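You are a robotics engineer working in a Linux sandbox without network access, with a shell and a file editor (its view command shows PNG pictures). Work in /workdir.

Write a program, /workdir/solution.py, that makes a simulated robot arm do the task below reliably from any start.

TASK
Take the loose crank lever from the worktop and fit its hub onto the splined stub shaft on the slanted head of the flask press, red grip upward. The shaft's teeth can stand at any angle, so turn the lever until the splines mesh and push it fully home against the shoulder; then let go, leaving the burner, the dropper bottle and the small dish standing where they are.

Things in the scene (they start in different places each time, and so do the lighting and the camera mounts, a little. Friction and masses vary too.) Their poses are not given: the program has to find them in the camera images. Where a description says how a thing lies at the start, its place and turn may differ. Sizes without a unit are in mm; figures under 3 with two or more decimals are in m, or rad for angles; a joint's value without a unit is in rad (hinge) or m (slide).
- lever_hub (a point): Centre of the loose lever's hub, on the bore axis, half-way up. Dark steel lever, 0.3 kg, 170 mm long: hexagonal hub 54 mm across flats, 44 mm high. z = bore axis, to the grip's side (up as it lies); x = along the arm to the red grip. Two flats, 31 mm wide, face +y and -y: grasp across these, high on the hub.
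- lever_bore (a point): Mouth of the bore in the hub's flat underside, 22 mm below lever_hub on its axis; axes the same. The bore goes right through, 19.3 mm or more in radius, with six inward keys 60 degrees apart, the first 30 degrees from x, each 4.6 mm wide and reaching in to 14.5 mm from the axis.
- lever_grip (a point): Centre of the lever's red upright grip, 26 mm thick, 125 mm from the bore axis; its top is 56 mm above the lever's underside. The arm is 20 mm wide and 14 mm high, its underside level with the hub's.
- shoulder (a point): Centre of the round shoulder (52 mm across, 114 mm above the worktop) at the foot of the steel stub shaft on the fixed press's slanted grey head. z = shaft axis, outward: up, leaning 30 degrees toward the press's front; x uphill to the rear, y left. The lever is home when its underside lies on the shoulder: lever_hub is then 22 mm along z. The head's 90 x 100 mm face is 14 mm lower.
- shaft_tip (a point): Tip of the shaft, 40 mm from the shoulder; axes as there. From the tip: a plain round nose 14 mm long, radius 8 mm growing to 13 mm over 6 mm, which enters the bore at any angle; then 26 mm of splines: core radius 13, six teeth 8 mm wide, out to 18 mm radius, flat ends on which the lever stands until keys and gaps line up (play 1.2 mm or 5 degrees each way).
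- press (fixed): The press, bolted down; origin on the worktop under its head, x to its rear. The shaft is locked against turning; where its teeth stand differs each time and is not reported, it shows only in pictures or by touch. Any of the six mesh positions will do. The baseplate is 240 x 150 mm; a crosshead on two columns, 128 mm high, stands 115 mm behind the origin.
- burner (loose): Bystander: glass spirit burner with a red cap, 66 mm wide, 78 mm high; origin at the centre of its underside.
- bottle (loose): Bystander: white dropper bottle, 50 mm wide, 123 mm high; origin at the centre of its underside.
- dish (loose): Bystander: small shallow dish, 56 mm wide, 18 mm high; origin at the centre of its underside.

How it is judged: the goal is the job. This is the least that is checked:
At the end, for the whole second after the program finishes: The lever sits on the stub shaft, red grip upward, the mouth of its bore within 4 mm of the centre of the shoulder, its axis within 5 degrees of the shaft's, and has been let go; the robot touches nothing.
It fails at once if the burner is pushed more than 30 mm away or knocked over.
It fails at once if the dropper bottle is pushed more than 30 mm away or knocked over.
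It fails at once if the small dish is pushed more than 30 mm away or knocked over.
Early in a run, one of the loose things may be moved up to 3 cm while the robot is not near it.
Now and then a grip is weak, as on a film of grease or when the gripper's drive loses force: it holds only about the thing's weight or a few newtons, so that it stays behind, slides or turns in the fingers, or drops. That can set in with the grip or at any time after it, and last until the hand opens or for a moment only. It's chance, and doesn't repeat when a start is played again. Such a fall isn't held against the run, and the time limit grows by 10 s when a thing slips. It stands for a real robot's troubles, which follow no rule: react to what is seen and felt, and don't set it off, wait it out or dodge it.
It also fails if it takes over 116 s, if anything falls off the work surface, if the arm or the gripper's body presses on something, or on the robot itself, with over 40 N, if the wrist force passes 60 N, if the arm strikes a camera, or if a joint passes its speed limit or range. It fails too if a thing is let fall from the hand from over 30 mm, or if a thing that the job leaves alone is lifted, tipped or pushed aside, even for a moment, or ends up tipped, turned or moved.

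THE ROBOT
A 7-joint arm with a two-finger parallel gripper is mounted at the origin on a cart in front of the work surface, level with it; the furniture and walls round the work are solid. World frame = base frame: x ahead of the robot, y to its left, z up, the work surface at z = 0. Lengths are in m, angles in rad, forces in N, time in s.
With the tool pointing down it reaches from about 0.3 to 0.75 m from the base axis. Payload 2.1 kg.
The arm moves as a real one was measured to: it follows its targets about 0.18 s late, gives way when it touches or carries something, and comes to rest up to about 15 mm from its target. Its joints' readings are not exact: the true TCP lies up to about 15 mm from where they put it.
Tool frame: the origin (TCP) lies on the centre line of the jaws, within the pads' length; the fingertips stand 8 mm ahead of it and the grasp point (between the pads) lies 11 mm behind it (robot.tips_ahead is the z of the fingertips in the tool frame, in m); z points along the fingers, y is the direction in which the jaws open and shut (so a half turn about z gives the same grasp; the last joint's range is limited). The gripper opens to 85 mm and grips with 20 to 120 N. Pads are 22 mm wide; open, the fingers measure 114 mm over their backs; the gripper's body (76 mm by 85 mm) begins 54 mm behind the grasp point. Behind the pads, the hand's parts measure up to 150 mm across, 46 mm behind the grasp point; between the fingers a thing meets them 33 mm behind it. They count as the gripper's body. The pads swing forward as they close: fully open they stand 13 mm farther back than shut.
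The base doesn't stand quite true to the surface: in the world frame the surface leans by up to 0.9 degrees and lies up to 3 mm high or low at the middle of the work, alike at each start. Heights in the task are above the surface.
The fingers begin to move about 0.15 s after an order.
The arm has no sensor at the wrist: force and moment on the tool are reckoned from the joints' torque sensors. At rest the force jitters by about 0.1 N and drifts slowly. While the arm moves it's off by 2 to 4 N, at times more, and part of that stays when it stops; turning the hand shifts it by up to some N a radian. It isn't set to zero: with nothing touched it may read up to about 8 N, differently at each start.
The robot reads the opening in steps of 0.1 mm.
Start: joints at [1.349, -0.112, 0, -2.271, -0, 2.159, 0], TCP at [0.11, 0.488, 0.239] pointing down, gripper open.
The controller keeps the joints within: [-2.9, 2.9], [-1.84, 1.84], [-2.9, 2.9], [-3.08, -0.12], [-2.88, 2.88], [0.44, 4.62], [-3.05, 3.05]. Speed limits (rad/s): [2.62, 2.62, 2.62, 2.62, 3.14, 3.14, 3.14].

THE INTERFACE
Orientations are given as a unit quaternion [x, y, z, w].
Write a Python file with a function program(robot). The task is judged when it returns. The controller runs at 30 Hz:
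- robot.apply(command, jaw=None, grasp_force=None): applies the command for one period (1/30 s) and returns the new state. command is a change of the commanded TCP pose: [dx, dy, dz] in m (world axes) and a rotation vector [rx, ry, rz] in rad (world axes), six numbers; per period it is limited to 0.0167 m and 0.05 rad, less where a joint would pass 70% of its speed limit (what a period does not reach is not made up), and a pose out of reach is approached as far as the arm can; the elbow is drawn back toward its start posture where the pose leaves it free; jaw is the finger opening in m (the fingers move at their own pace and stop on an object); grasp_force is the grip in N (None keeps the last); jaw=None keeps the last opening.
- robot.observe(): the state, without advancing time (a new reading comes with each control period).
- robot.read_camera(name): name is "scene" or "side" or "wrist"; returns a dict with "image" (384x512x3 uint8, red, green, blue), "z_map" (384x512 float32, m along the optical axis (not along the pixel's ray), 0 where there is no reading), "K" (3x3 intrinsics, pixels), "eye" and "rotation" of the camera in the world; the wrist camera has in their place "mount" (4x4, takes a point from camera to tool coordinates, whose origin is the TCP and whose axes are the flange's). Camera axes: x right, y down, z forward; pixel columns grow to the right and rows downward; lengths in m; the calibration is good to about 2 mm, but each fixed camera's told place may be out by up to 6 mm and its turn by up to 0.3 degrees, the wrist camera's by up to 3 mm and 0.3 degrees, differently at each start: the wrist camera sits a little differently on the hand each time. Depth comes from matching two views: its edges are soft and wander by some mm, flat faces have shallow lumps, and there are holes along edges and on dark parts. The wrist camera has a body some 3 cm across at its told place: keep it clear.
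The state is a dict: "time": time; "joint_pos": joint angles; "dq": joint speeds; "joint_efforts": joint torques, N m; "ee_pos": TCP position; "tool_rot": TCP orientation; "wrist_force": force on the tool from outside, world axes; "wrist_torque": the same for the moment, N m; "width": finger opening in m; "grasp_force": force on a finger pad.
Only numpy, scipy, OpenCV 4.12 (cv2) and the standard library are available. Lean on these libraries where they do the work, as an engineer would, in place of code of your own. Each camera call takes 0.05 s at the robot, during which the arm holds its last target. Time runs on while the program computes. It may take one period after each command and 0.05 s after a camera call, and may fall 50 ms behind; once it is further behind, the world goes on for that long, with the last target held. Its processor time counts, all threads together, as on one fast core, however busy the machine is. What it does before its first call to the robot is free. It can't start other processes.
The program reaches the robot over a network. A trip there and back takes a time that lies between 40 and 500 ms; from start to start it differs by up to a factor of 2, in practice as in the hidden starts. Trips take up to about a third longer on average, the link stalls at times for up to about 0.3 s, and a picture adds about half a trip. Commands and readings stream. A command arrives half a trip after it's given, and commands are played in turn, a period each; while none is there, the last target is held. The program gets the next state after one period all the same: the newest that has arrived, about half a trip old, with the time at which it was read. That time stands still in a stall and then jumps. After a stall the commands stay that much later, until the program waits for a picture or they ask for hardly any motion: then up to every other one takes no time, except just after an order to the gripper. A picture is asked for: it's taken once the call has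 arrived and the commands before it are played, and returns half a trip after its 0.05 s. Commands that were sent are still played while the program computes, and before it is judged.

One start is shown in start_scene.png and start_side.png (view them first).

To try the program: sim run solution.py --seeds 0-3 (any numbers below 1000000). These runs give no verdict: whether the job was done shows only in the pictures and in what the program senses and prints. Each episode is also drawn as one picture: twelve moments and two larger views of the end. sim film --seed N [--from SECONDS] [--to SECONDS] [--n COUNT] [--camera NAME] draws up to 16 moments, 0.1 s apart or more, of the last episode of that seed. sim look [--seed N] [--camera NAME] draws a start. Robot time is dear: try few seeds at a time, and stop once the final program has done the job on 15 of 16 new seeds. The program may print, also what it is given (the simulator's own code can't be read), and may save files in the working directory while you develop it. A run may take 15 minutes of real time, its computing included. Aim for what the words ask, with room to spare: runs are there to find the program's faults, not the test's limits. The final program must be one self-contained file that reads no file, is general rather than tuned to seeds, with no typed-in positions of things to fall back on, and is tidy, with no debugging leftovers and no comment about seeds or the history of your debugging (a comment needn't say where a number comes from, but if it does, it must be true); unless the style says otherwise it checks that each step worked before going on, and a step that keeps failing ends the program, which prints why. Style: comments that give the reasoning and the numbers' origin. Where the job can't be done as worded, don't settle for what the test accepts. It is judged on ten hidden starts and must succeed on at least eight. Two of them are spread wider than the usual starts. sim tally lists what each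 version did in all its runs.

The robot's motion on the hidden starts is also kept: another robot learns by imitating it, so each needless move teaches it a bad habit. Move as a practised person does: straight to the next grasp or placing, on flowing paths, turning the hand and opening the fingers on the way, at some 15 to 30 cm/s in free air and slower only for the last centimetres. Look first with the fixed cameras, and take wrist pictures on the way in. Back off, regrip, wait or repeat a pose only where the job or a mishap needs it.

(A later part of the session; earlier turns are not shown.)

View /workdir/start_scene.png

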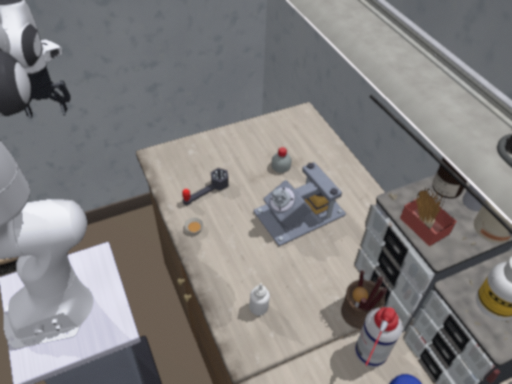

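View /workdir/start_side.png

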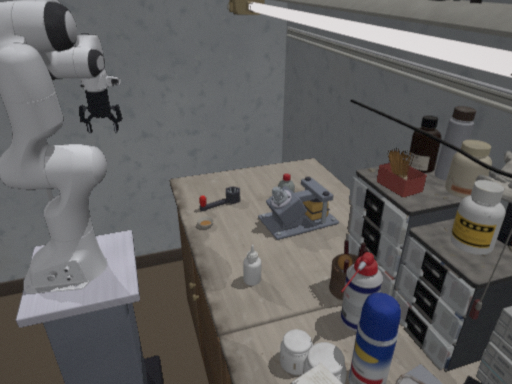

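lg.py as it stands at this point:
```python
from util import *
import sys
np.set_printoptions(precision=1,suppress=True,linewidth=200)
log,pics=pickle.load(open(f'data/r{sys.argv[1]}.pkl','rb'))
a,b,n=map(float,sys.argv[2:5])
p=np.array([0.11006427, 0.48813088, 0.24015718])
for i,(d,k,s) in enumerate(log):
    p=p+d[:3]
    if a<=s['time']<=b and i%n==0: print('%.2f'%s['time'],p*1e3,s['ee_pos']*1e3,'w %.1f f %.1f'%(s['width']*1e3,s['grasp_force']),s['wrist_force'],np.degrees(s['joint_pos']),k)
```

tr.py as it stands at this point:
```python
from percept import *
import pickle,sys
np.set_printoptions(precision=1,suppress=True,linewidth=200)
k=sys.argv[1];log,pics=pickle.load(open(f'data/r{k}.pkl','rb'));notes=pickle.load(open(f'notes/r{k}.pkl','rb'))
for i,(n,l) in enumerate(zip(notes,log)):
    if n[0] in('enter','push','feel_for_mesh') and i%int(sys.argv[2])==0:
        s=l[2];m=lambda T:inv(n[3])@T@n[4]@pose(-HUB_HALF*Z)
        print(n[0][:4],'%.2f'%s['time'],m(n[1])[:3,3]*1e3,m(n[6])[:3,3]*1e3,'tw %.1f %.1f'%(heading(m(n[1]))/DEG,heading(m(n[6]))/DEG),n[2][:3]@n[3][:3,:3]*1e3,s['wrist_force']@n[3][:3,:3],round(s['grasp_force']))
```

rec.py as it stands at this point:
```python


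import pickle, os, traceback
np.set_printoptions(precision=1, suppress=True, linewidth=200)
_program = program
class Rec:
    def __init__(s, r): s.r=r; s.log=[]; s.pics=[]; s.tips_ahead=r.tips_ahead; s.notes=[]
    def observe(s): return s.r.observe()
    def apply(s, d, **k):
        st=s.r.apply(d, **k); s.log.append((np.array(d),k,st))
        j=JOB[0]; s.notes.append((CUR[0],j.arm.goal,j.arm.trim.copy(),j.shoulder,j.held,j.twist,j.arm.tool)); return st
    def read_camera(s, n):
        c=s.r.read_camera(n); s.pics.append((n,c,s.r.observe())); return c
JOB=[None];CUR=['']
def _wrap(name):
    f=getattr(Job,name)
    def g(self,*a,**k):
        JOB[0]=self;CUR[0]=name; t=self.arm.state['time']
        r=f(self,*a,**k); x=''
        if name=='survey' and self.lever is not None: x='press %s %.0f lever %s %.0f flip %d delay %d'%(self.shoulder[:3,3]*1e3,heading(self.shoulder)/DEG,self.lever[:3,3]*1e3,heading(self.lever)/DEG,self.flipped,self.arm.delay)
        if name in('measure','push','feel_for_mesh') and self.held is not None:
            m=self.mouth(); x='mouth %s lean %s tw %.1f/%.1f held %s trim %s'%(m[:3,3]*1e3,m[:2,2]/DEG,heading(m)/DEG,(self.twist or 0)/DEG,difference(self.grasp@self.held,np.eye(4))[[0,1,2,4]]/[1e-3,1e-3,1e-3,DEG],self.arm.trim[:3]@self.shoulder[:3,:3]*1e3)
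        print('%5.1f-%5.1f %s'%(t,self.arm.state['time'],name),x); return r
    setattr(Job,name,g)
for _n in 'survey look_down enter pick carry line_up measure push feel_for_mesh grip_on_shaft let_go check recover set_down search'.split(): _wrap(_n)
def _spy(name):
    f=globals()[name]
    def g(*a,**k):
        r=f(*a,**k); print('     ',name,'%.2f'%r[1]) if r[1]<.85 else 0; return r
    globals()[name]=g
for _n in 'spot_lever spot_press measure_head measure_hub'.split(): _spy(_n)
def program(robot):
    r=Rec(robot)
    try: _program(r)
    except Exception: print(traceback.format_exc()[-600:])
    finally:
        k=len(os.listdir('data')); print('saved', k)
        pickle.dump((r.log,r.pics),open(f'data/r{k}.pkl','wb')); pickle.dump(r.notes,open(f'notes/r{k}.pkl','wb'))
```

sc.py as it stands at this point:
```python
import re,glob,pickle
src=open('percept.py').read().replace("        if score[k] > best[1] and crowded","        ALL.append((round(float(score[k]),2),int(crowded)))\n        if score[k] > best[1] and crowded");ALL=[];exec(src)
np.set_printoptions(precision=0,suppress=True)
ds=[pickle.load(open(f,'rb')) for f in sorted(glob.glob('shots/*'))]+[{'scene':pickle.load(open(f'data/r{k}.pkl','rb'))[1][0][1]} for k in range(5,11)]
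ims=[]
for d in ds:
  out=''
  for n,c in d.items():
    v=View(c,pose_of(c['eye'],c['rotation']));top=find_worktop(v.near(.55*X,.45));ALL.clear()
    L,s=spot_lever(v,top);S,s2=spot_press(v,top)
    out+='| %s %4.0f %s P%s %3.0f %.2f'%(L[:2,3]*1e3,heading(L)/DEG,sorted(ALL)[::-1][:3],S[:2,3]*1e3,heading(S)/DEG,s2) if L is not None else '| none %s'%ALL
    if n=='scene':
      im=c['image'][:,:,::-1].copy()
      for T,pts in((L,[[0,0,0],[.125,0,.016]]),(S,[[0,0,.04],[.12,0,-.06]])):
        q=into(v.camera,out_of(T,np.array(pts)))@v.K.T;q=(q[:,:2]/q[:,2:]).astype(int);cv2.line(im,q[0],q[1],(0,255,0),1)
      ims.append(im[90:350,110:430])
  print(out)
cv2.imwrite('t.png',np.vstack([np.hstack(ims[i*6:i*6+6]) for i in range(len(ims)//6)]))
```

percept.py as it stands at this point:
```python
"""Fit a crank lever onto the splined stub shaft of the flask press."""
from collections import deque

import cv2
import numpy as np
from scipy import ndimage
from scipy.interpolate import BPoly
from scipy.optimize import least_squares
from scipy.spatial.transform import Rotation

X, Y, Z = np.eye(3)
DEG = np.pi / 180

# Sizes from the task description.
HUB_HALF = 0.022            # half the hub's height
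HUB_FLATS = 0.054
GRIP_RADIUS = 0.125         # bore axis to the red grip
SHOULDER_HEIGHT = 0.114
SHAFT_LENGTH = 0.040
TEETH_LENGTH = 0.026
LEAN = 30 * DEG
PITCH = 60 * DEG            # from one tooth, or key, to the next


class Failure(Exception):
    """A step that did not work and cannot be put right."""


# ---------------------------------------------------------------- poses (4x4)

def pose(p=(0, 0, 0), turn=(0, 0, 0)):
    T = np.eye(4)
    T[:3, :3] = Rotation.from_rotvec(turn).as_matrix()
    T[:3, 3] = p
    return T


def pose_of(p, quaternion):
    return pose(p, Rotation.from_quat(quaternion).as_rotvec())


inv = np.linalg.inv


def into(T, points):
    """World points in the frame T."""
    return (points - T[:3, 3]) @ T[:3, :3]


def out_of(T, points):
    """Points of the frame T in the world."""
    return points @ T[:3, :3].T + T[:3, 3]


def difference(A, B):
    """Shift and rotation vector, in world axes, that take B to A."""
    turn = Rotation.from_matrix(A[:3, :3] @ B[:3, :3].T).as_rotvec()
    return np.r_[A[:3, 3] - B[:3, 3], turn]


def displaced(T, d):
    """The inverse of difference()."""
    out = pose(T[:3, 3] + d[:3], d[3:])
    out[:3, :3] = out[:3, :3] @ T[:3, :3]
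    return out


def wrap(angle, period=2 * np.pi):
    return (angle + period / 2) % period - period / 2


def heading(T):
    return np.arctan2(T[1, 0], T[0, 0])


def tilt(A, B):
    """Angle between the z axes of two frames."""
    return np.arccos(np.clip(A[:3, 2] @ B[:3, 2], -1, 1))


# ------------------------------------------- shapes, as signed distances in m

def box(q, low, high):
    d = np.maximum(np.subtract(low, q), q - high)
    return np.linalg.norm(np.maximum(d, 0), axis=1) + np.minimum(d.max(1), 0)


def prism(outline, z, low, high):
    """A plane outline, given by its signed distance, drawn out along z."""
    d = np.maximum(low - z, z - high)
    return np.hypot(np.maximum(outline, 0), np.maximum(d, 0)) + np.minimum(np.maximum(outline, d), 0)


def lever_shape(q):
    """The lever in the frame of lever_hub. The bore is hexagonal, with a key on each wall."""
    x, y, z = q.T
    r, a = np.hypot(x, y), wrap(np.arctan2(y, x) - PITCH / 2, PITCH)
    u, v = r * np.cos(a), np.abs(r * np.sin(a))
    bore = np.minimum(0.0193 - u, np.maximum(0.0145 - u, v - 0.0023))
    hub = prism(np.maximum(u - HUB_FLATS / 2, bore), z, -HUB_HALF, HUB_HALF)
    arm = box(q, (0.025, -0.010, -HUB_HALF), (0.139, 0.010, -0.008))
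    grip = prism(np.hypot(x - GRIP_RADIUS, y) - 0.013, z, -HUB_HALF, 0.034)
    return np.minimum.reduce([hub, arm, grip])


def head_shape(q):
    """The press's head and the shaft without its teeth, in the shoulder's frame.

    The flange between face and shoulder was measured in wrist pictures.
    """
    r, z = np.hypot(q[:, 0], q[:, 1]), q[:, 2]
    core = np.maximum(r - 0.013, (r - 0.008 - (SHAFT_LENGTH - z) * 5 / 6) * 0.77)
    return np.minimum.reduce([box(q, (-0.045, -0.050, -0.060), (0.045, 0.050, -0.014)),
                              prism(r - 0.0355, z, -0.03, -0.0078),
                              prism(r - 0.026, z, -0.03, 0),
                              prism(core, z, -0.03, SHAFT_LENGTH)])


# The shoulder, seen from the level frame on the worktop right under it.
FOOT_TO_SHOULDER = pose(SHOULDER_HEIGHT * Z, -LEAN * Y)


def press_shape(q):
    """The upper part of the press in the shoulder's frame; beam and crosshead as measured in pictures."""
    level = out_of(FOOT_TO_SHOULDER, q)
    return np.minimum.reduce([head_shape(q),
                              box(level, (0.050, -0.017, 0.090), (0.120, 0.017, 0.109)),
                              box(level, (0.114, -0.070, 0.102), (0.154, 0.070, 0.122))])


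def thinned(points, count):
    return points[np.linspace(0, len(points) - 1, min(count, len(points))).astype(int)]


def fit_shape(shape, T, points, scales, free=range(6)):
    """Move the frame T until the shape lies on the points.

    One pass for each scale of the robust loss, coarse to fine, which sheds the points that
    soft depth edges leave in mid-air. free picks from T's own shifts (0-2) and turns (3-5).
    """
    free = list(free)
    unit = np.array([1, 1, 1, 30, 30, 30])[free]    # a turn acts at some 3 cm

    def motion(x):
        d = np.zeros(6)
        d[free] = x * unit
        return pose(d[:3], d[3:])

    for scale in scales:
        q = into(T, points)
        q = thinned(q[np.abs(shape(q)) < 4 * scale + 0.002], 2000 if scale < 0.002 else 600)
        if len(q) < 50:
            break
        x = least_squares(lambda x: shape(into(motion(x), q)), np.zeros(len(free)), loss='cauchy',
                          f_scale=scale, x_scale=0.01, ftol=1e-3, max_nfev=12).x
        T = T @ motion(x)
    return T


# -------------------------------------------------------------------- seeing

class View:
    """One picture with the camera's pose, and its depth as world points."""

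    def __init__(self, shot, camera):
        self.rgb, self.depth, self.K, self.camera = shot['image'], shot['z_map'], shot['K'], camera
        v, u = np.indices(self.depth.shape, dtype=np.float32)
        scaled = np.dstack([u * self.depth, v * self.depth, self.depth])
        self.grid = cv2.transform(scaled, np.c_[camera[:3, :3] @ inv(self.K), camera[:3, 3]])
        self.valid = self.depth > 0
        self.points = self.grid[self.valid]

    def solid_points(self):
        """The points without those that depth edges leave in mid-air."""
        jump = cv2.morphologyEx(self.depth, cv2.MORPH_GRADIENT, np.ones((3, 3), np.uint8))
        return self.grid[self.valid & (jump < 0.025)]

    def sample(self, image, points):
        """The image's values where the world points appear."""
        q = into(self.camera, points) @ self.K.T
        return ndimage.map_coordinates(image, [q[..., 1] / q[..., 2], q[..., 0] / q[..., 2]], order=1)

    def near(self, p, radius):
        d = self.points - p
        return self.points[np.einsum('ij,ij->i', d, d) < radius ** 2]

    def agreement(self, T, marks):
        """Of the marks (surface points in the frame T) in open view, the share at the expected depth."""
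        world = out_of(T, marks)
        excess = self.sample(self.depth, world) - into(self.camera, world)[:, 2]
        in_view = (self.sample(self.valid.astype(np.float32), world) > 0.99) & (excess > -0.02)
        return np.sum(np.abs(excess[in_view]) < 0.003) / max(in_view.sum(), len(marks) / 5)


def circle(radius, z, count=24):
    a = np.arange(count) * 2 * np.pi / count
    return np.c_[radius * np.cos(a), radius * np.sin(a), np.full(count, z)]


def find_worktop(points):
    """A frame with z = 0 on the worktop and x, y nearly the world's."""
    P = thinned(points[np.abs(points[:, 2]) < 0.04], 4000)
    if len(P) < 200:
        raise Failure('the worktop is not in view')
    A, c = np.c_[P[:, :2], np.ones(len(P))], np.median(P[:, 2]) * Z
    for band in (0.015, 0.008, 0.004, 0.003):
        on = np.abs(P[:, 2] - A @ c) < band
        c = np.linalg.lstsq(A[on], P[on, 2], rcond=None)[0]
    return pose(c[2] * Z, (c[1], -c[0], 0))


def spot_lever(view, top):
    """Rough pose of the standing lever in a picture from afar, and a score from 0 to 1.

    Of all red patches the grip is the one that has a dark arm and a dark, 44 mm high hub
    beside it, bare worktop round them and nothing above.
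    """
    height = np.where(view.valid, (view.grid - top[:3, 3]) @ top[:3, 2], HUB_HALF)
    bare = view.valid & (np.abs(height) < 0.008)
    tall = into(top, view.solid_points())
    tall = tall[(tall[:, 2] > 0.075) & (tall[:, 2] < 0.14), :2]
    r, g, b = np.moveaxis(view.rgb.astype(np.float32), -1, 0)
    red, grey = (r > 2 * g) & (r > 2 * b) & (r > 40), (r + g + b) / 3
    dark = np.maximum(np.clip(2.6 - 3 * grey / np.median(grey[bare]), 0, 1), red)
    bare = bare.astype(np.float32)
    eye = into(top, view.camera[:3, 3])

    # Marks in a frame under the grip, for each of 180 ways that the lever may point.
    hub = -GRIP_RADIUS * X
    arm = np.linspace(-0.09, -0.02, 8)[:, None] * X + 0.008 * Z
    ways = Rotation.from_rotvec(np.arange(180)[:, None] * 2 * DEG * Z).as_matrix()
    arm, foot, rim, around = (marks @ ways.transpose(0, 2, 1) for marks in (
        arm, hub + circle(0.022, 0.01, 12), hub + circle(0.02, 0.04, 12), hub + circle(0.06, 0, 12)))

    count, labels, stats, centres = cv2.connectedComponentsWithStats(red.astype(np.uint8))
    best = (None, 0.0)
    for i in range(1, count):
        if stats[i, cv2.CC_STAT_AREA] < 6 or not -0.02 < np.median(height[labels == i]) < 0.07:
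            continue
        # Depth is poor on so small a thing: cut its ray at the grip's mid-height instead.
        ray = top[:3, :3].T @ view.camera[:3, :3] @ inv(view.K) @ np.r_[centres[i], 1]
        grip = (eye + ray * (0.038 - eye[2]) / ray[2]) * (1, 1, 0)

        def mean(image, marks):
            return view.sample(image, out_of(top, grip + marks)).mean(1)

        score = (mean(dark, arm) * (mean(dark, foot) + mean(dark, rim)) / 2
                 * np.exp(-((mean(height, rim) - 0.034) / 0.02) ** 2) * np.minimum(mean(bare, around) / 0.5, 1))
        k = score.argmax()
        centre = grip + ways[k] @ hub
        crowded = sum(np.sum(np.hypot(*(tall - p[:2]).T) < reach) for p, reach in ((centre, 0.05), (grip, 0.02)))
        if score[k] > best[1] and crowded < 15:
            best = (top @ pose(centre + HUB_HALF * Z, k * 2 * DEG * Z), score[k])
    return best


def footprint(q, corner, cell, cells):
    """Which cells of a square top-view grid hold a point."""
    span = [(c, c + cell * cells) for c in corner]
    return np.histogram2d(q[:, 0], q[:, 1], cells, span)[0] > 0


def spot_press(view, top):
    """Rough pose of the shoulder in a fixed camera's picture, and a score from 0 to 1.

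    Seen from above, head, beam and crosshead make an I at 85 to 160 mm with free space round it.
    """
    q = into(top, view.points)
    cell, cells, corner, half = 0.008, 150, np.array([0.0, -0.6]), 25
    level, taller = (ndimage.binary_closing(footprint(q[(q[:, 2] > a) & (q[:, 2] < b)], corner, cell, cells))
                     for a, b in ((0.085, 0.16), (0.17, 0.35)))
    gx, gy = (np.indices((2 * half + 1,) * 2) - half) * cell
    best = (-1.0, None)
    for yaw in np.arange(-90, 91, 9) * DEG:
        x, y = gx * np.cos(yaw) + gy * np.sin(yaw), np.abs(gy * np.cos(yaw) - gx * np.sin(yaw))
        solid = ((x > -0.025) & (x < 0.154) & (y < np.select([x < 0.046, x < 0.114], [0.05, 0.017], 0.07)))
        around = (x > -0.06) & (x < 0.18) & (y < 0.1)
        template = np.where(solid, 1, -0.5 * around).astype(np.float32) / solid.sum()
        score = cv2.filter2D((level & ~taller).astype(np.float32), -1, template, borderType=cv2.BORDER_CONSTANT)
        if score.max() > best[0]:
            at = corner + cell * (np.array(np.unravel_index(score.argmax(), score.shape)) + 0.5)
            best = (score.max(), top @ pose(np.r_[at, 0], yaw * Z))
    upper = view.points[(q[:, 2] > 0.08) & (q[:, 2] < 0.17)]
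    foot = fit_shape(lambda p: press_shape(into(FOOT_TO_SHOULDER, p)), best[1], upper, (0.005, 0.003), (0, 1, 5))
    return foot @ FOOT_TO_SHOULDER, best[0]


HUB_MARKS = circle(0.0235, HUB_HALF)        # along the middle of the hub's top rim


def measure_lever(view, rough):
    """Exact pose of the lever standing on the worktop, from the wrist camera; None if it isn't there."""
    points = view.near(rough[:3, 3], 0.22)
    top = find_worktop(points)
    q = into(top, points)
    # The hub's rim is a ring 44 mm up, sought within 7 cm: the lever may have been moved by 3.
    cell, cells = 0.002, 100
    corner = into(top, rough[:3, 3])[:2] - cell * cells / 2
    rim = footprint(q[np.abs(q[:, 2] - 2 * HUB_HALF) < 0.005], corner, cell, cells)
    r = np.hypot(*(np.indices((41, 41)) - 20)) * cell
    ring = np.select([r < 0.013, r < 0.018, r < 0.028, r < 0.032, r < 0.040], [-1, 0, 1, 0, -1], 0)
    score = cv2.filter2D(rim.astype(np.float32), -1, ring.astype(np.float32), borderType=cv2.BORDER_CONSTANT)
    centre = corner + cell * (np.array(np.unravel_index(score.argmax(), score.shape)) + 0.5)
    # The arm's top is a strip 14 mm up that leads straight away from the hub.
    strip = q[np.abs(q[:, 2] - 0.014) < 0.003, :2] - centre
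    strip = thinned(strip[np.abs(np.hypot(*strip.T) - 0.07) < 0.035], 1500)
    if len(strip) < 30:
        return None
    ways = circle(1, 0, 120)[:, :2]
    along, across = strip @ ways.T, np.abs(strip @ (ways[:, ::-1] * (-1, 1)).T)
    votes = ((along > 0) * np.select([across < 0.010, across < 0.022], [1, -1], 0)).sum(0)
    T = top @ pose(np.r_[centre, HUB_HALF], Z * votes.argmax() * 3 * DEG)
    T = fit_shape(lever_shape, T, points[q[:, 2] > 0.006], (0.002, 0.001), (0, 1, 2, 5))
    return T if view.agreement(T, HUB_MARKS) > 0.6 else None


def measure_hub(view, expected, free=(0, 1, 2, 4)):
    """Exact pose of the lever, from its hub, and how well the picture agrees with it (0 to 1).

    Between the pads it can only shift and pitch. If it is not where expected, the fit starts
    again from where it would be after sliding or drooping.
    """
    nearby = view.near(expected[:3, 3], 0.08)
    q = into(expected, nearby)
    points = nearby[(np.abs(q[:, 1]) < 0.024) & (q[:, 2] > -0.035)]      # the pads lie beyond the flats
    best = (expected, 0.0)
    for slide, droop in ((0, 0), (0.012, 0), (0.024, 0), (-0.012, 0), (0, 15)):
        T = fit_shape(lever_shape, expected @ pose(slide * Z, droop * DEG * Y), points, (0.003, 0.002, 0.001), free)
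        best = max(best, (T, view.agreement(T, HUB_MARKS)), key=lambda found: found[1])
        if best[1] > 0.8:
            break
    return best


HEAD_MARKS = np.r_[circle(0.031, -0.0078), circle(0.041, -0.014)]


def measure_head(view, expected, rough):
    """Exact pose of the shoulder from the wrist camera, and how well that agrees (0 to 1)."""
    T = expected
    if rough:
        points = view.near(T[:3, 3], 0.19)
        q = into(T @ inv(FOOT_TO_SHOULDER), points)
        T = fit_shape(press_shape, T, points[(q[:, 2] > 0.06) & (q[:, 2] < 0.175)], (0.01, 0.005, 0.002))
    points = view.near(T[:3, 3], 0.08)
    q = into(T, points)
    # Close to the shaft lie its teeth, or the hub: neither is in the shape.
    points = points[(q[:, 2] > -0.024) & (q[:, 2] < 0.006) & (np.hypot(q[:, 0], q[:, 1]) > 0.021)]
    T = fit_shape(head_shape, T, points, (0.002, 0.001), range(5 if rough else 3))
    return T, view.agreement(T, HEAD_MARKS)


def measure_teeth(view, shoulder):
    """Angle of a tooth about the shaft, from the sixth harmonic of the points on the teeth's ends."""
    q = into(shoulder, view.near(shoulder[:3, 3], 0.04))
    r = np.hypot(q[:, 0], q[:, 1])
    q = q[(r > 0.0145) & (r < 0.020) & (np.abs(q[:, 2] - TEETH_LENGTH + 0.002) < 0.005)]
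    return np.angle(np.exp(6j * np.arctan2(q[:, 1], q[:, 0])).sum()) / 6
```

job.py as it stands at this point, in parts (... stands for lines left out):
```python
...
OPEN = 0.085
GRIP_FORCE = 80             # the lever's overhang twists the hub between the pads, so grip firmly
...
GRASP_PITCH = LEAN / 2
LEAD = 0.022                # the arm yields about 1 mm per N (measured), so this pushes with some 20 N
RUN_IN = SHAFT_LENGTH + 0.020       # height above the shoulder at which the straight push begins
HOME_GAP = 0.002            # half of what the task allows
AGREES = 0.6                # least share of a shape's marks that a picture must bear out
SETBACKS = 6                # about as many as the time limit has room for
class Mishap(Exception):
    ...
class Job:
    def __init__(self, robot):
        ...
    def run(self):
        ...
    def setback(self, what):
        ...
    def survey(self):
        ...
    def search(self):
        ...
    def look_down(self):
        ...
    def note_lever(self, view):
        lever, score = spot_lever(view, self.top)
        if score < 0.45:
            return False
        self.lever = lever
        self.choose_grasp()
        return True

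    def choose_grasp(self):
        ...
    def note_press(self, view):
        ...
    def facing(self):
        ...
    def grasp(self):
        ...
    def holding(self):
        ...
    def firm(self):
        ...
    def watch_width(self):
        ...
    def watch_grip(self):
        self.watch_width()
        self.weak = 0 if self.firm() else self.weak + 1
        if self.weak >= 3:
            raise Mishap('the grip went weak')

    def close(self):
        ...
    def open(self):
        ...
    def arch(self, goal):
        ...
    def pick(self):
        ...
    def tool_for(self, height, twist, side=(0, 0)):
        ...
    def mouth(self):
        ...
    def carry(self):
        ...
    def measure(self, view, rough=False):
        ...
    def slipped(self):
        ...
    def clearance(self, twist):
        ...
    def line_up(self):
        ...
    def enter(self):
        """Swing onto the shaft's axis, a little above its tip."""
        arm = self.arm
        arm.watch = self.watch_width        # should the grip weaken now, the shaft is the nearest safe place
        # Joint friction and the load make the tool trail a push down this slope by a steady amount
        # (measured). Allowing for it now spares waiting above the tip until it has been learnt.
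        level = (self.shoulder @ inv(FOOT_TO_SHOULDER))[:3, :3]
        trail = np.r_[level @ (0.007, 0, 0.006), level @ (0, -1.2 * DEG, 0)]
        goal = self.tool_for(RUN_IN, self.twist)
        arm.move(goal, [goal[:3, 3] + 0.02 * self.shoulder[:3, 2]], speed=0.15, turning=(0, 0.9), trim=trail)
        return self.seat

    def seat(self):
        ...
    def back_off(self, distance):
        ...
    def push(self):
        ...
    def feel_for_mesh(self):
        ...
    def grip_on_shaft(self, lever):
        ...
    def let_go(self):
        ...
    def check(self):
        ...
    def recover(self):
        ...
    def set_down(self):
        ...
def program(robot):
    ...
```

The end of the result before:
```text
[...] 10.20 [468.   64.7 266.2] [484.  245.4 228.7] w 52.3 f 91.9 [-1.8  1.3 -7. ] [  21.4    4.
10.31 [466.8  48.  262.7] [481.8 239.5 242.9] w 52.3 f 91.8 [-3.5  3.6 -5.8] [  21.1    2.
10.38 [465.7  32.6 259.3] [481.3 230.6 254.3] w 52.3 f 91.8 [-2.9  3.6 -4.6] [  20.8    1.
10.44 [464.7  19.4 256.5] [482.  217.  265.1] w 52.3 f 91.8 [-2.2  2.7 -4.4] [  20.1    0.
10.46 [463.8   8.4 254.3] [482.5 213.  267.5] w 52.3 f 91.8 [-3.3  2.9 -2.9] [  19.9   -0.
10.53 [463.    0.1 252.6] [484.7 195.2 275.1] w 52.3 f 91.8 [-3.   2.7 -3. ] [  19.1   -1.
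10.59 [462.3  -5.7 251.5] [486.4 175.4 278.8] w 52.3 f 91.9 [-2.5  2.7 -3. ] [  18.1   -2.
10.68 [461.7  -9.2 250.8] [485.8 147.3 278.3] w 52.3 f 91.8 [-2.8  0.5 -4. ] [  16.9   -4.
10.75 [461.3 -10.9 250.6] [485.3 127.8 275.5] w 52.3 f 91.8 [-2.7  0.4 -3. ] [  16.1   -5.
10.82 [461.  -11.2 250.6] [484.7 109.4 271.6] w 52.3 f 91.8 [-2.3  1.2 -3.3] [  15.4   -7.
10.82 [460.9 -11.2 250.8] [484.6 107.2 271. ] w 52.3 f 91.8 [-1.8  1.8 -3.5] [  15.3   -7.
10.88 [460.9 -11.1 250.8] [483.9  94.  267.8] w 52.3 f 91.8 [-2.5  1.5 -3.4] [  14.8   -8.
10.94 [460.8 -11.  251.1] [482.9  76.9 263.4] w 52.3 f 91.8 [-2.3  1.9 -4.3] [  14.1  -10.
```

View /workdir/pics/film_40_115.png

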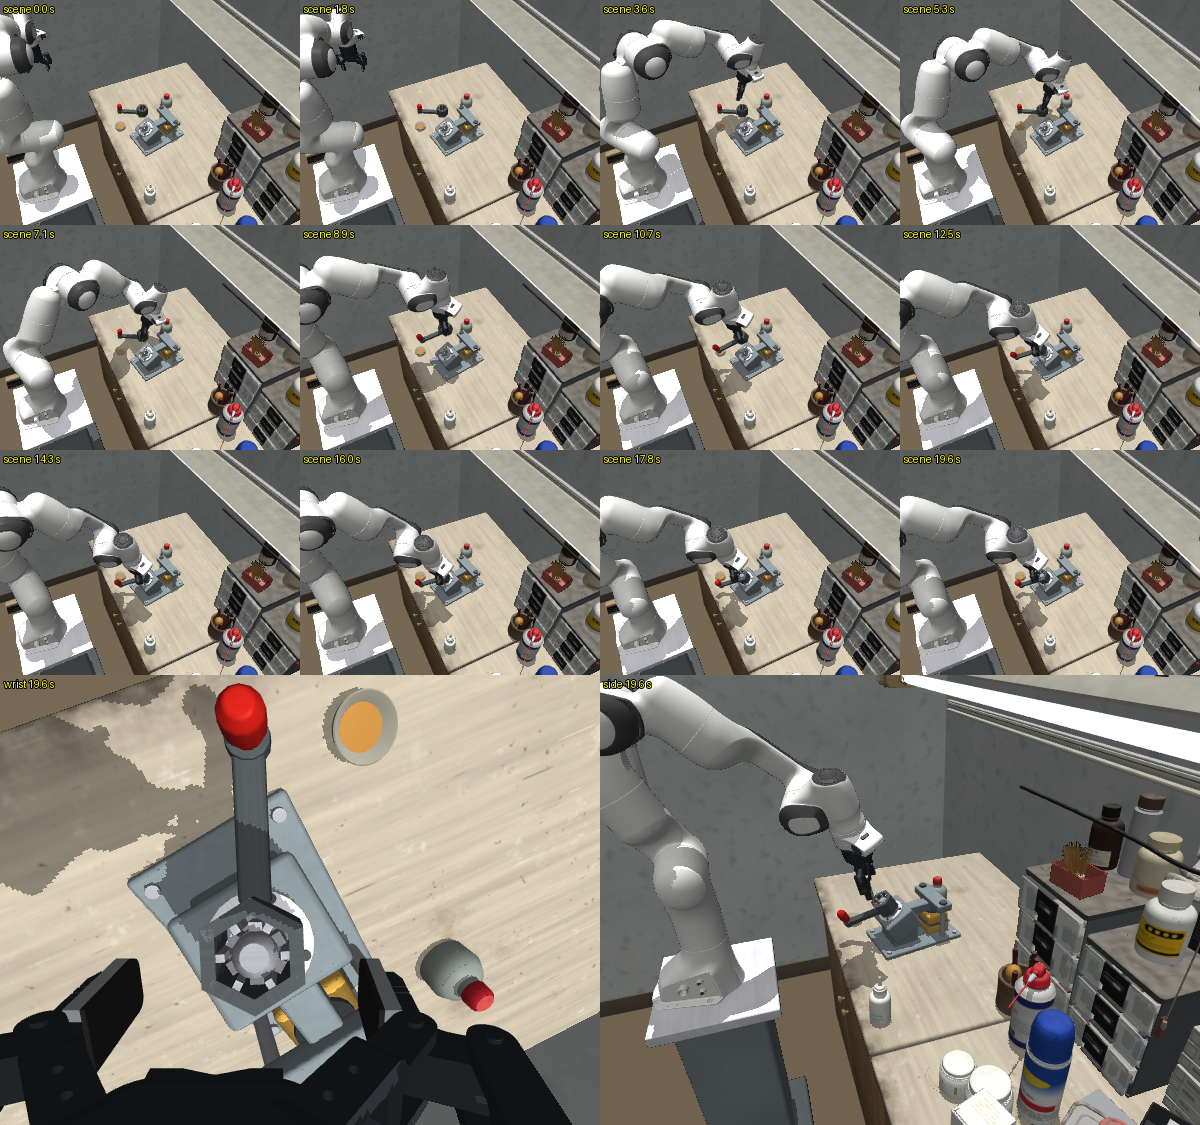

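```bash
cd /workdir; python3 - <<'E'
import pickle,numpy as np
for k in (8,11,14):
    log,_=pickle.load(open(f'data/r{k}.pkl','rb'));n=pickle.load(open(f'notes/r{k}.pkl','rb'))
    F=np.array([l[2]['wrist_force'] for l in log]);d=np.linalg.norm(F-np.median(F,0),axis=1)
    print(k,[(n[i][0],round(log[i][2]['time'],1),round(d[i])) for i in np.argsort(-d)[:8]])
def rep(a,b):
    global s
    assert s.count(a)==1,(s.count(a),a)
    s=s.replace(a,b)
s=open('percept.py').read()
rep("        k = score.argmax()\n","        k = ndimage.uniform_filter1d(score, 7, mode='wrap').argmax()     # the middle of a flat peak\n")
open('percept.py','w').write(s)
s=open('job.py').read()
rep("(0.007, 0, 0.006)","(0.005, 0, 0.0045)")
rep("score < 0.45","score < 0.5")
rep("        if self.weak >= 3:\n","        if self.weak * PERIOD > 0.25:       # what a briefer lapse did shows in the picture at the press\n")
open('job.py','w').write(s)
E
cat > injA.py <<'E'

# fault injection: wrong tooth angle, and a grip that reads weak from mid-carry until the hand opens
_mt=measure_teeth
def measure_teeth(v,s): return _mt(v,s)+26*DEG
_ap=Rec.apply;ST=[0]
def _a(s,d,**k):
    if ST[0]==0 and CUR[0]=='carry' and s.log[-1][2]['ee_pos'][2]>.2: ST[0]=1;k['grasp_force']=20
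    if ST[0]==1 and k.get('jaw',0)>.06: ST[0]=2
    return _ap(s,d,**k)
Rec.apply=_a
E
cat > injB.py <<'E'

# fault injection: lever hidden from the fixed cameras; shoulder misplaced by 11 mm; regrip on the shaft
_nl=Job.note_lever
Job.note_lever=lambda s,v: False if CUR[0]=='survey' else _nl(s,v)
_lu=Job.line_up
def _l(s):
    r=_lu(s);s.shoulder=s.shoulder@pose((0,.011,0));s.twist+=25*DEG;return r
Job.line_up=_l
_ff=Job.feel_for_mesh;_fm=Job.firm;N=[0]
def _f(s):
    N[0]+=1
    return False if N[0]==1 else _ff(s)
def _firm(s):
    if N[0]==1 and CUR[0]=='measure': return False
    return _fm(s)
Job.feel_for_mesh=_f;Job.firm=_firm
E
cat percept.py motion.py job.py rec.py injA.py > devA.py; cat percept.py motion.py job.py rec.py injB.py > devB.py; sim run devA.py --seeds 102; sim run devB.py --seeds 107
```

```text
8 [('let_go', 16.1, 33), ('let_go', 15.9, 33), ('let_go', 16.0, 32), ('let_go', 16.2, 32), ('let_go', 16.2, 32), ('let_go', 15.9, 32), ('let_go', 16.0, 32), ('let_go', 16.2, 32)]
11 [('let_go', 15.8, 33), ('pick', 6.8, 33), ('let_go', 15.9, 33), ('let_go', 15.9, 33), ('let_go', 16.0, 33), ('let_go', 15.9, 33), ('let_go', 15.8, 33), ('let_go', 15.6, 33)]
14 [('let_go', 18.5, 27), ('let_go', 18.3, 27), ('let_go', 18.6, 27), ('let_go', 18.4, 27), ('let_go', 18.5, 27), ('let_go', 18.4, 27), ('let_go', 18.6, 27), ('let_go', 18.6, 27)]
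seed 102: ran (27.09 s, 0.54 s of it while the program computed)
  peaks (forces smoothed over 0.04 s; joint_speed as a share of its limit): {'wrist_N': 26.9, 'joint_speed': 0.23}
  printed:
          spot_press 0.76
      0.0-  0.3 survey press [477.3  50.9 113.4] -6 lever [370.7 254.7  24.4] 24 flip 0 delay 11
      0.3-  6.0 pick 
      6.0-  8.0 carry 
      9.2-  9.2 measure mouth [58.3  0.2 83.1] lean [ 1.9 -0.6] tw -3.4/0.0 held [-4.6  0.8 -3.  -0.1] trim [-3.  -0.9  3.1]
      8.0-  9.2 line_up 
      9.2- 10.3 enter 
     10.3- 12.9 push mouth [-0.9 -0.2 23.9] lean [-0.5  0.3] tw -27.1/-25.4 held [-4.6  0.8 -3.  -0.1] trim [4.4 1.1 1.4]
     12.9- 21.1 feel_for_mesh mouth [-0.9 -0.6 19.2] lean [-1.4  0.3] tw 5.0/5.0 held [-4.6  0.8 -3.  -0.1] trim [4.4 1.1 1.4]
     21.1- 22.5 push mouth [-0.4 -0.7 -0.7] lean [-0.8 -0.1] tw 3.8/5.0 held [-4.6  0.8 -3.  -0.1] trim [4.4 1.1 1.4]
          measure_head 0.81
     23.1- 23.1 measure mouth [-0.3  0.2  0.1] lean [-0.5  0. ] tw 4.2/5.0 held [-4.6  1.  -2.9  0.2] trim [4.4 1.1 1.4]
     23.1- 24.6 let_go 
    The lever is home: -0.2 mm from the shoulder, 0.2 degrees off.
     24.6- 25.5 check 
    saved 15
seed 102 drawn, picture: /workdir/pics/film_41_102.png
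1 run
seed 107: ran (46.56 s, 0.77 s of it while the program computed)
  peaks (forces smoothed over 0.04 s; joint_speed as a share of its limit): {'wrist_N': 25.54, 'joint_speed': 0.25}
  printed:
          spot_press 0.80
      0.0-  1.7 survey 
          spot_lever 0.82
      1.7-  6.3 look_down 
      6.3- 11.8 pick 
     11.8- 13.9 carry 
     15.3- 15.3 measure mouth [55.3 -9.1 79.6] lean [ 1.6 -2.6] tw 0.2/0.0 held [-2.3  2.  -3.7  0.1] trim [-3.2 -1.8 -0.5]
     13.9- 15.3 line_up 
     15.3- 16.6 enter 
     16.6- 19.0 push mouth [ 2.6  0.4 38.3] lean [-0.5  0.3] tw 20.2/21.5 held [-2.3  2.  -3.7  0.1] trim [6.6 0.  1.4]
     20.0- 20.0 measure mouth [ 1.7 12.4 38.5] lean [-0.   0.6] tw 20.2/21.5 held [-2.3  2.2 -3.6  0.6] trim [6.6 0.  1.4]
    Setback: the bore missed the nose of the shaft
     20.9- 21.6 enter 
     21.6- 26.7 push mouth [-0.5 -0.6 25.4] lean [-0.1  0. ] tw 21.4/21.5 held [-2.3  2.2 -3.6  0.6] trim [12.2 -7.1  1.4]
          measure_head 0.82
     27.5- 27.5 measure mouth [ 0.2 -1.1 25.3] lean [-0.3 -0. ] tw 21.4/21.5 held [-2.3  2.1 -3.5  0.5] trim [12.2 -7.1  1.4]
    Setback: the hub stops 25 mm short of the shoulder
     27.5- 30.1 grip_on_shaft 
     30.1- 31.3 push mouth [ 0.3 -1.  25.1] lean [-0.3 -0. ] tw 21.4/21.5 held [-2.3  0.4 -1.8  0.3] trim [ 1.5 -1.4  0. ]
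     31.3- 39.2 feel_for_mesh mouth [-0.1 -0.6 20.2] lean [-0.1  0.6] tw 46.8/46.8 held [-2.3  0.4 -1.8  0.3] trim [ 1.5 -1.4  0. ]
     39.2- 40.8 push mouth [-0.1 -0.3  0.4] lean [-0.   0.4] tw 47.3/46.8 held [-2.3  0.4 -1.8  0.3] trim [ 1.5 -1.4  0. ]
     41.8- 41.8 measure mouth [-1.4  0.1  0.6] lean [-0.4  0.5] tw 47.4/46.8 held [-3.9  1.5 -1.6 -0.2] trim [ 1.5 -1.4  0. ]
     41.8- 43.4 let_go 
          measure_head 0.68
    The lever is home: 0.3 mm from the shoulder, 0.4 degrees off.
     43.4- 44.8 check 
    saved 16
seed 107 drawn, picture: /workdir/pics/film_42_107.png
1 run
```

```bash
cd /workdir; python3 lg.py 11 6.3 7.2 1 | cut -c1-88; python3 lg.py 15 6.8 9 5 | cut -c1-88; python3 tr.py 15 8 | tail -42; python3 tr.py 16 8 | sed -n 14,42p
```

```text
6.31 [553.1 198.3  24.6] [544.4 197.8  31. ] w 84.9 f 0.0 [3.1 4.2 1.4] [  21.3   31.7  
6.36 [553.1 198.3  24.6] [544.5 197.7  29.5] w 84.9 f 0.0 [3.9 4.3 0.2] [  21.1   31.9  
6.39 [553.1 198.4  24.6] [544.5 197.6  28.7] w 84.9 f 0.0 [ 3.5  4.4 -0.3] [  21.    32.
6.42 [553.1 198.4  24.6] [544.7 197.5  28.2] w 84.9 f 0.0 [2.6 4.5 0.4] [  20.9   32.   
6.46 [553.1 198.4  24.6] [544.9 197.4  27.7] w 84.9 f 0.0 [2.4 4.9 1.3] [  20.7   32.1  
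6.47 [553.1 198.4  24.6] [544.9 197.4  27.6] w 84.9 f 0.0 [2.7 5.1 1.3] [  20.7   32.1  
6.47 [553.1 198.4  24.6] [544.9 197.4  27.6] w 84.9 f 0.0 [2.5 5.2 1.1] [  20.6   32.1  
6.51 [553.2 198.4  24.6] [545.1 197.4  27.4] w 84.9 f 0.0 [2.7 4.5 1. ] [  20.5   32.1  
6.54 [553.2 198.4  24.6] [545.3 197.4  27.4] w 84.9 f 0.0 [3.1 3.9 1.6] [  20.4   32.1  
6.58 [553.2 198.4  24.6] [545.4 197.4  27.4] w 84.9 f 0.0 [3.  4.1 1.3] [  20.2   32.2  
6.63 [553.2 198.4  24.6] [545.7 197.4  27.6] w 78.4 f 0.0 [2.7 5.  0.4] [  20.    32.1  
6.67 [553.2 198.4  24.6] [545.9 197.5  27.7] w 73.9 f 0.0 [2.5 4.5 0.1] [  19.9   32.2  
6.70 [553.2 198.4  24.6] [546.  197.5  27.8] w 69.3 f 0.0 [ 2.2  5.  -0.2] [  19.8   32.
6.74 [553.2 198.4  24.6] [546.2 197.5  27.9] w 63.5 f 0.0 [2.4 5.5 0.2] [  19.6   32.2  
6.78 [553.2 198.4  24.6] [546.2 197.6  28. ] w 58.6 f 0.0 [2.2 5.6 0.2] [  19.5   32.2  
6.81 [553.2 198.4  24.6] [546.2 197.6  28. ] w 53.6 f 27.0 [ 2.   1.1 32.2] [  19.4   32
6.84 [553.2 198.4  24.6] [547.5 197.7  29.5] w 52.7 f 87.7 [ 1.7  4.4 -1.3] [  19.3   32
6.85 [553.2 198.3  24.6] [547.7 197.7  29.7] w 52.7 f 87.7 [ 2.6  4.3 -1.8] [  19.3   32
6.88 [553.2 198.5  24.2] [548.4 197.7  30.1] w 52.7 f 87.7 [ 4.   4.5 -3. ] [  19.2   32
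6.91 [553.1 198.7  24.2] [548.5 197.6  29.8] w 52.7 f 87.7 [ 3.3  4.4 -3.2] [  19.1   32
6.94 [553.  198.8  24.9] [548.2 197.5  29.2] w 52.7 f 87.7 [ 2.7  3.8 -3.4] [  19.    32
6.97 [553.  199.   26.4] [548.  197.4  28.5] w 52.7 f 89.6 [ 1.2  3.2 11.1] [  18.9   32
7.05 [553.  199.1  28.9] [548.2 197.5  28.5] w 52.7 f 88.1 [2.6 4.3 2.3] [  18.7   32.2 
7.08 [553.  199.2  32.4] [548.2 197.5  28.6] w 52.7 f 88.2 [2.5 4.6 1.9] [  18.6   32.2 
7.10 [553.  199.3  36.8] [548.2 197.5  28.6] w 52.7 f 88.3 [2.3 4.7 1.3] [  18.6   32.2 
7.10 [552.9 199.4  42.3] [548.2 197.5  28.6] w 52.7 f 88.3 [2.3 4.7 1.3] [  18.6   32.2 
7.11 [552.9 199.5  48.6] [548.2 197.5  28.6] w 52.7 f 88.3 [2.2 4.7 1. ] [  18.5   32.2 
7.14 [552.9 199.5  55.8] [548.1 197.6  28.6] w 52.7 f 88.3 [2.1 4.4 1.4] [  18.5   32.2 
7.17 [552.8 199.5  63.7] [548.1 197.6  28.6] w 52.7 f 88.3 [2.  4.2 1.7] [  18.4   32.2 
6.80 [363.3 230.6 195.8] [359.7 250.1  31.6] w 52.6 f 87.4 [ 3.9 -1.7 -5.4] [  38.4   15
7.03 [380.6 203.4 226.5] [358.2 253.3  56.7] w 52.6 f 87.4 [ 3.3 -0.6 -5.7] [  38.4   12
7.18 [403.4 167.7 242.3] [355.9 253.1  86.7] w 52.6 f 87.4 [ 2.1 -1.2 -5.5] [  38.2    8
7.36 [427.5 129.8 249.2] [357.2 249.7 134.5] w 52.6 f 87.4 [ 2.7 -0.8 -3.7] [  37.6    2
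7.53 [451.1  92.7 251.5] [365.3 239.2 180. ] w 52.6 f 87.4 [ 2.2 -0.4 -4.3] [  36.3   -3
7.69 [468.8  64.4 251.7] [383.5 215.6 216.4] w 52.6 f 87.4 [ 2.1 -0.1 -3.7] [  34.1   -8
7.83 [477.5  49.6 251.6] [404.3 184.8 236.8] w 52.6 f 87.4 [ 3.5 -0.5 -2.2] [  31.4  -11
8.03 [478.7  45.8 252.1] [434.5 135.5 247.1] w 52.6 f 87.4 [ 3.6 -0.1 -3.8] [  27.   -14
8.20 [478.1  45.7 252.6] [456.9  96.7 247.2] w 52.6 f 87.4 [ 2.3 -0.9 -3.6] [  23.2  -16
8.35 [477.7  45.7 252.9] [472.3  69.  245.6] w 52.6 f 87.4 [ 3.7 -2.3 -2.7] [  20.2  -16
push 11.43 [ 0.  0. 40.] [ 1.6 -0.9 46. ] tw -25.4 -24.9 [4.4 1.1 1.4] [ 1.4 -1.8 -3.4] 87
push 11.71 [ 0. -0. 32.] [ 0.9 -0.2 45. ] tw -25.4 -25.3 [4.4 1.1 1.4] [ 1.8 -1.4 -3.5] 87
push 11.94 [-0. -0. 24.] [ 1.   0.2 43.2] tw -25.4 -25.6 [4.4 1.1 1.4] [ 1.  -2.  -4.5] 87
push 12.21 [ 0. -0. 16.] [-1.2  0.  36. ] tw -25.4 -25.9 [4.4 1.1 1.4] [ 2.3 -2.  -3.7] 87
push 12.44 [ 0.  -0.   9.1] [-1.4 -0.1 31.1] tw -25.4 -26.3 [4.4 1.1 1.4] [ 1.8 -0.4 -3.4] 87
push 12.72 [ 0.  -0.   3.6] [-1.3 -0.4 25. ] tw -25.4 -26.8 [4.4 1.1 1.4] [ 3.3 -2.   0.5] 88
feel 13.04 [0.1 0.  2. ] [-0.8 -0.2 23.9] tw -24.7 -27.1 [4.4 1.1 1.4] [-0.1 -3.9 11. ] 89
feel 13.26 [0.2 3.2 6.2] [-0.8 -0.1 23.8] tw -19.4 -27.3 [4.4 1.1 1.4] [-1.1 -4.6 15.7] 90
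feel 13.57 [-4.8  1.5  8.5] [-0.7 -0.1 23.8] tw -20.7 -27.4 [4.4 1.1 1.4] [-1.8 -4.9 19.9] 90
feel 13.83 [-2.6 -4.3  8.5] [-0.2  1.5 23.9] tw -26.1 -25.6 [4.4 1.1 1.4] [-0.3 -5.8 13.6] 90
feel 14.11 [ 3.5 -3.5  8.5] [-0.   1.7 24. ] tw -31.4 -22.2 [4.4 1.1 1.4] [-0.3 -5.  12.6] 90
feel 14.35 [4.3 2.6 8.5] [ 0.   1.4 24. ] tw -30.1 -23.5 [4.4 1.1 1.4] [ 0.1 -3.1 11.6] 89
feel 14.61 [-1.5  4.8  8.5] [ 1.1  0.4 23.9] tw -24.7 -28.6 [4.4 1.1 1.4] [ 0.2 -1.7 14.4] 90
feel 14.91 [-5.  -0.4  8.5] [ 1.9  0.4 23.9] tw -19.4 -32.0 [4.4 1.1 1.4] [-1.4 -4.9 17.4] 90
feel 15.12 [-0.8 -4.9  8.5] [ 1.9  1.2 24. ] tw -14.1 -30.6 [4.4 1.1 1.4] [-2.4 -6.8 15.4] 90
feel 15.42 [ 4.6 -1.9  8.5] [ 0.6  1.7 24. ] tw -8.7 -25.8 [4.4 1.1 1.4] [ 0.5 -5.1 13.7] 90
feel 15.68 [3.  4.  8.5] [-0.1  1.4 23.9] tw -7.4 -21.2 [4.4 1.1 1.4] [ 0.7 -2.8 16.4] 90
feel 15.96 [-3.2  3.8  8.5] [-0.1  1.1 24.1] tw -12.7 -15.5 [4.4 1.1 1.4] [-0.1 -2.5 10.6] 89
feel 16.18 [-4.5 -2.2  8.5] [ 0.   1.2 24. ] tw -18.1 -10.9 [4.4 1.1 1.4] [-0.  -4.9 10.8] 89
feel 16.48 [ 1.1 -4.9  8.5] [-0.   1.2 24. ] tw -23.4 -10.2 [4.4 1.1 1.4] [-0.  -4.6 12.1] 89
feel 16.77 [ 5.  -0.1  8.5] [ 0.4  0.9 23.9] tw -28.7 -14.5 [4.4 1.1 1.4] [-0.2 -1.7 14. ] 90
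feel 17.04 [1.3 4.8 8.5] [ 1.7 -0.1 23.8] tw -34.1 -19.5 [4.4 1.1 1.4] [-1.8 -1.3 19.9] 90
feel 17.29 [-4.4  2.4  8.5] [ 2.  -0.6 23.8] tw -39.4 -24.7 [4.4 1.1 1.4] [-3.3 -3.2 20.7] 90
feel 17.52 [-3.3 -3.7  8.5] [ 2.2  0.1 23.8] tw -44.7 -29.4 [4.4 1.1 1.4] [-5.  -5.8 23.5] 91
feel 17.81 [ 2.8 -4.1  8.5] [ 2.3  0.9 23.8] tw -40.7 -35.9 [4.4 1.1 1.4] [-2.  -6.2 23.3] 91
feel 18.07 [4.7 1.8 8.5] [ 2.4  0.8 23.8] tw -35.4 -41.0 [4.4 1.1 1.4] [-2.1 -4.2 22.9] 91
feel 18.37 [-0.6  5.   8.5] [ 2.6  0.7 23.6] tw -30.1 -44.1 [4.4 1.1 1.4] [-2.4 -2.9 20.2] 90
feel 18.61 [-5.   0.5  8.5] [ 2.2  1.2 23.7] tw -24.7 -40.5 [4.4 1.1 1.4] [-3.6 -6.1 23.6] 91
feel 18.90 [-1.7 -4.7  8.5] [ 1.2  1.8 23.9] tw -19.4 -35.2 [4.4 1.1 1.4] [-1.2 -7.8 19.5] 90
feel 19.12 [ 4.2 -2.8  8.5] [ 0.3  1.9 23.9] tw -14.1 -31.3 [4.4 1.1 1.4] [ 0.9 -6.6 18.6] 90
feel 19.43 [3.7 3.4 8.5] [-0.1  1.5 24.1] tw -8.7 -26.3 [4.4 1.1 1.4] [ 2.5 -2.7 10. ] 89
feel 19.70 [-2.5  4.4  8.5] [-0.1  1.3 24.1] tw -3.4 -20.6 [4.4 1.1 1.4] [-0.2 -4.  10.9] 89
feel 19.97 [-4.8 -1.4  8.5] [ 0.1  1.4 24. ] tw 1.9 -15.3 [4.4 1.1 1.4] [ 0.1 -5.8 11.3] 89
feel 20.20 [ 0.2 -5.   8.5] [-0.4  1.3 24. ] tw 7.3 -10.0 [4.4 1.1 1.4] [ 0.3 -5.6 10.9] 89
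feel 20.43 [ 4.9 -1.   8.5] [-0.6  1.1 24. ] tw 6.6 -6.2 [4.4 1.1 1.4] [ 2.  -4.4 12.9] 89
feel 20.77 [2.1 4.5 8.5] [-1.   0.7 23.8] tw 1.3 0.9 [4.4 1.1 1.4] [ 0.4 -1.6  9.2] 89
feel 20.98 [-3.9  3.1  8.5] [-1.1  0.3 22.8] tw -4.1 4.8 [4.4 1.1 1.4] [ 1.7 -2.4 -1.9] 88
push 21.27 [ 0.  -0.   1.5] [-0.7 -0.7 12. ] tw 5.0 4.3 [4.4 1.1 1.4] [ 2.1 -3.3 -3. ] 87
push 21.57 [ 0.  -0.  -6.5] [-0.3 -0.8 10.4] tw 5.0 0.6 [4.4 1.1 1.4] [ 2.4 -4.9 -1.2] 88
push 21.82 [ -0.    0.  -11.7] [-0.3 -0.9 10.3] tw 5.0 1.8 [4.4 1.1 1.4] [ 3.  -2.4 -1.4] 88
push 22.11 [  0.   -0.  -16.3] [-0.5 -0.9  4. ] tw 5.0 3.2 [4.4 1.1 1.4] [ 4.4 -1.7 -2. ] 88
push 22.35 [ -0.   -0.  -17.6] [-0.3 -0.7 -0.7] tw 5.0 3.6 [4.4 1.1 1.4] [ 1.6 -2.9 10.7] 89
ente 21.02 [ 1.5 11.1 71. ] [ 1.6 12.1 38.8] tw 20.3 20.2 [ 0.5 -0.   0.1] [-3.4  1.3  6.9] 89
ente 21.27 [ 0.1  0.4 66.8] [-2.9 13.  42.6] tw 21.1 19.9 [ 4.7 -0.   1. ] [-2.9  0.6 -2.2] 88
ente 21.55 [ 0.  0. 60.] [-1.8 12.7 54.8] tw 21.5 19.6 [ 6.6 -0.   1.4] [-2.5  1.4 -1. ] 88
push 21.82 [-0. -0. 53.] [-0.6 11.3 59.6] tw 21.5 19.6 [ 6.6 -0.   1.4] [-3.5  2.2 -3. ] 88
push 22.08 [ 0.  0. 46.] [-2.4  7.4 60.8] tw 21.5 20.0 [ 6.6 -0.   1.4] [-4.3  0.9 -1.5] 88
push 22.36 [ 0.  0. 46.] [-1.3  5.7 58.8] tw 21.5 20.5 [ 6.9 -2.   1.4] [-3.2  1.7 -0. ] 88
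push 22.60 [ 0.  0. 46.] [-2.4  4.8 54.1] tw 21.5 20.5 [ 7.7 -3.8  1.4] [-2.4  0.4 -0.7] 88
push 22.88 [ 0.  0. 46.] [-4.9  3.9 46.3] tw 21.5 20.4 [ 9.1 -4.   1.4] [-3.   0.2 -1.6] 88
push 23.15 [ 0.  0. 46.] [-4.8  3.6 44.3] tw 21.5 20.7 [10.4 -4.1  1.4] [-3.   1.1 -1.4] 88
push 23.42 [ 0.  0. 46.] [-3.6  3.2 44.5] tw 21.5 21.1 [10.4 -4.5  1.4] [-3.5  1.6 -1.4] 88
push 23.64 [ 0.  0. 46.] [-3.1  3.1 44.5] tw 21.5 21.3 [10.4 -5.5  1.4] [-3.6  1.1 -1.7] 88
push 23.93 [ 0.  0. 46.] [-2.5  3.5 44.5] tw 21.5 21.4 [10.7 -6.5  1.4] [-3.3  0.9 -1.4] 88
push 24.23 [ 0.  0. 46.] [-2.1  3.3 44.6] tw 21.5 21.4 [11.5 -7.1  1.4] [-3.3  0.8 -1.5] 88
push 24.49 [ 0.  0. 46.] [-2.2  2.4 44.7] tw 21.5 21.3 [12.1 -7.1  1.4] [-3.9  1.  -2.2] 88
push 24.70 [-0. -0. 40.] [-2.   1.5 44.6] tw 21.5 21.3 [12.2 -7.1  1.4] [-3.5  1.8 -2.2] 88
push 24.99 [-0. -0. 32.] [-1.3  0.8 44.6] tw 21.5 21.4 [12.2 -7.1  1.4] [-4.2  1.5 -2.1] 88
push 25.26 [-0. -0. 24.] [-0.4  0.5 44.5] tw 21.5 21.4 [12.2 -7.1  1.4] [-3.9  1.4 -1.3] 88
push 25.54 [ 0.  -0.  21.3] [-0.3  0.8 43.3] tw 21.5 21.4 [12.2 -7.1  1.4] [-3.5  1.  -1.1] 88
push 25.73 [-0.  -0.  14.4] [-0.9  0.9 36.3] tw 21.5 21.4 [12.2 -7.1  1.4] [-3.3  0.3 -0.9] 88
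push 26.04 [-0.  -0.   6.4] [-1.5  0.3 26.5] tw 21.5 21.4 [12.2 -7.1  1.4] [-2.5  0.8 -1.4] 88
push 26.32 [-0.  -0.   3.6] [-0.5 -0.6 25.6] tw 21.5 21.4 [12.2 -7.1  1.4] [-4.5  2.   5.4] 89
push 26.60 [-0.  -0.   3.5] [-0.5 -0.6 25.5] tw 21.5 21.4 [12.2 -7.1  1.4] [-5.5  3.  12.6] 90
push 30.19 [ 0.   0.  20.4] [ 0.1 -1.1 25.3] tw 21.5 21.4 [ 1.5 -1.4  0. ] [-0.5  1.4  5.6] 84
push 30.43 [-0.   0.  12.4] [ 0.2 -1.1 25.3] tw 21.5 21.4 [ 1.5 -1.4  0. ] [-0.3  1.4  5.3] 84
push 30.70 [-0.  -0.   4.4] [ 0.1 -1.1 25.2] tw 21.5 21.4 [ 1.5 -1.4  0. ] [-0.6  0.7  5.5] 84
push 30.97 [-0.   0.   3.2] [ 0.2 -1.  25.2] tw 21.5 21.4 [ 1.5 -1.4  0. ] [-1.1 -0.4  6.5] 84
push 31.13 [-0.   0.   3.2] [ 0.2 -1.  25.2] tw 21.5 21.4 [ 1.5 -1.4  0. ] [-2.2  0.6 11.3] 84
feel 31.48 [1.  1.5 5.4] [ 0.3 -1.  25. ] tw 25.5 21.4 [ 1.5 -1.4  0. ] [-3.6  2.9 20. ] 85
feel 31.78 [-3.4  3.6  9.6] [ 0.3 -1.  25.1] tw 28.1 21.4 [ 1.5 -1.4  0. ] [-3.7  2.9 20. ] 85
```

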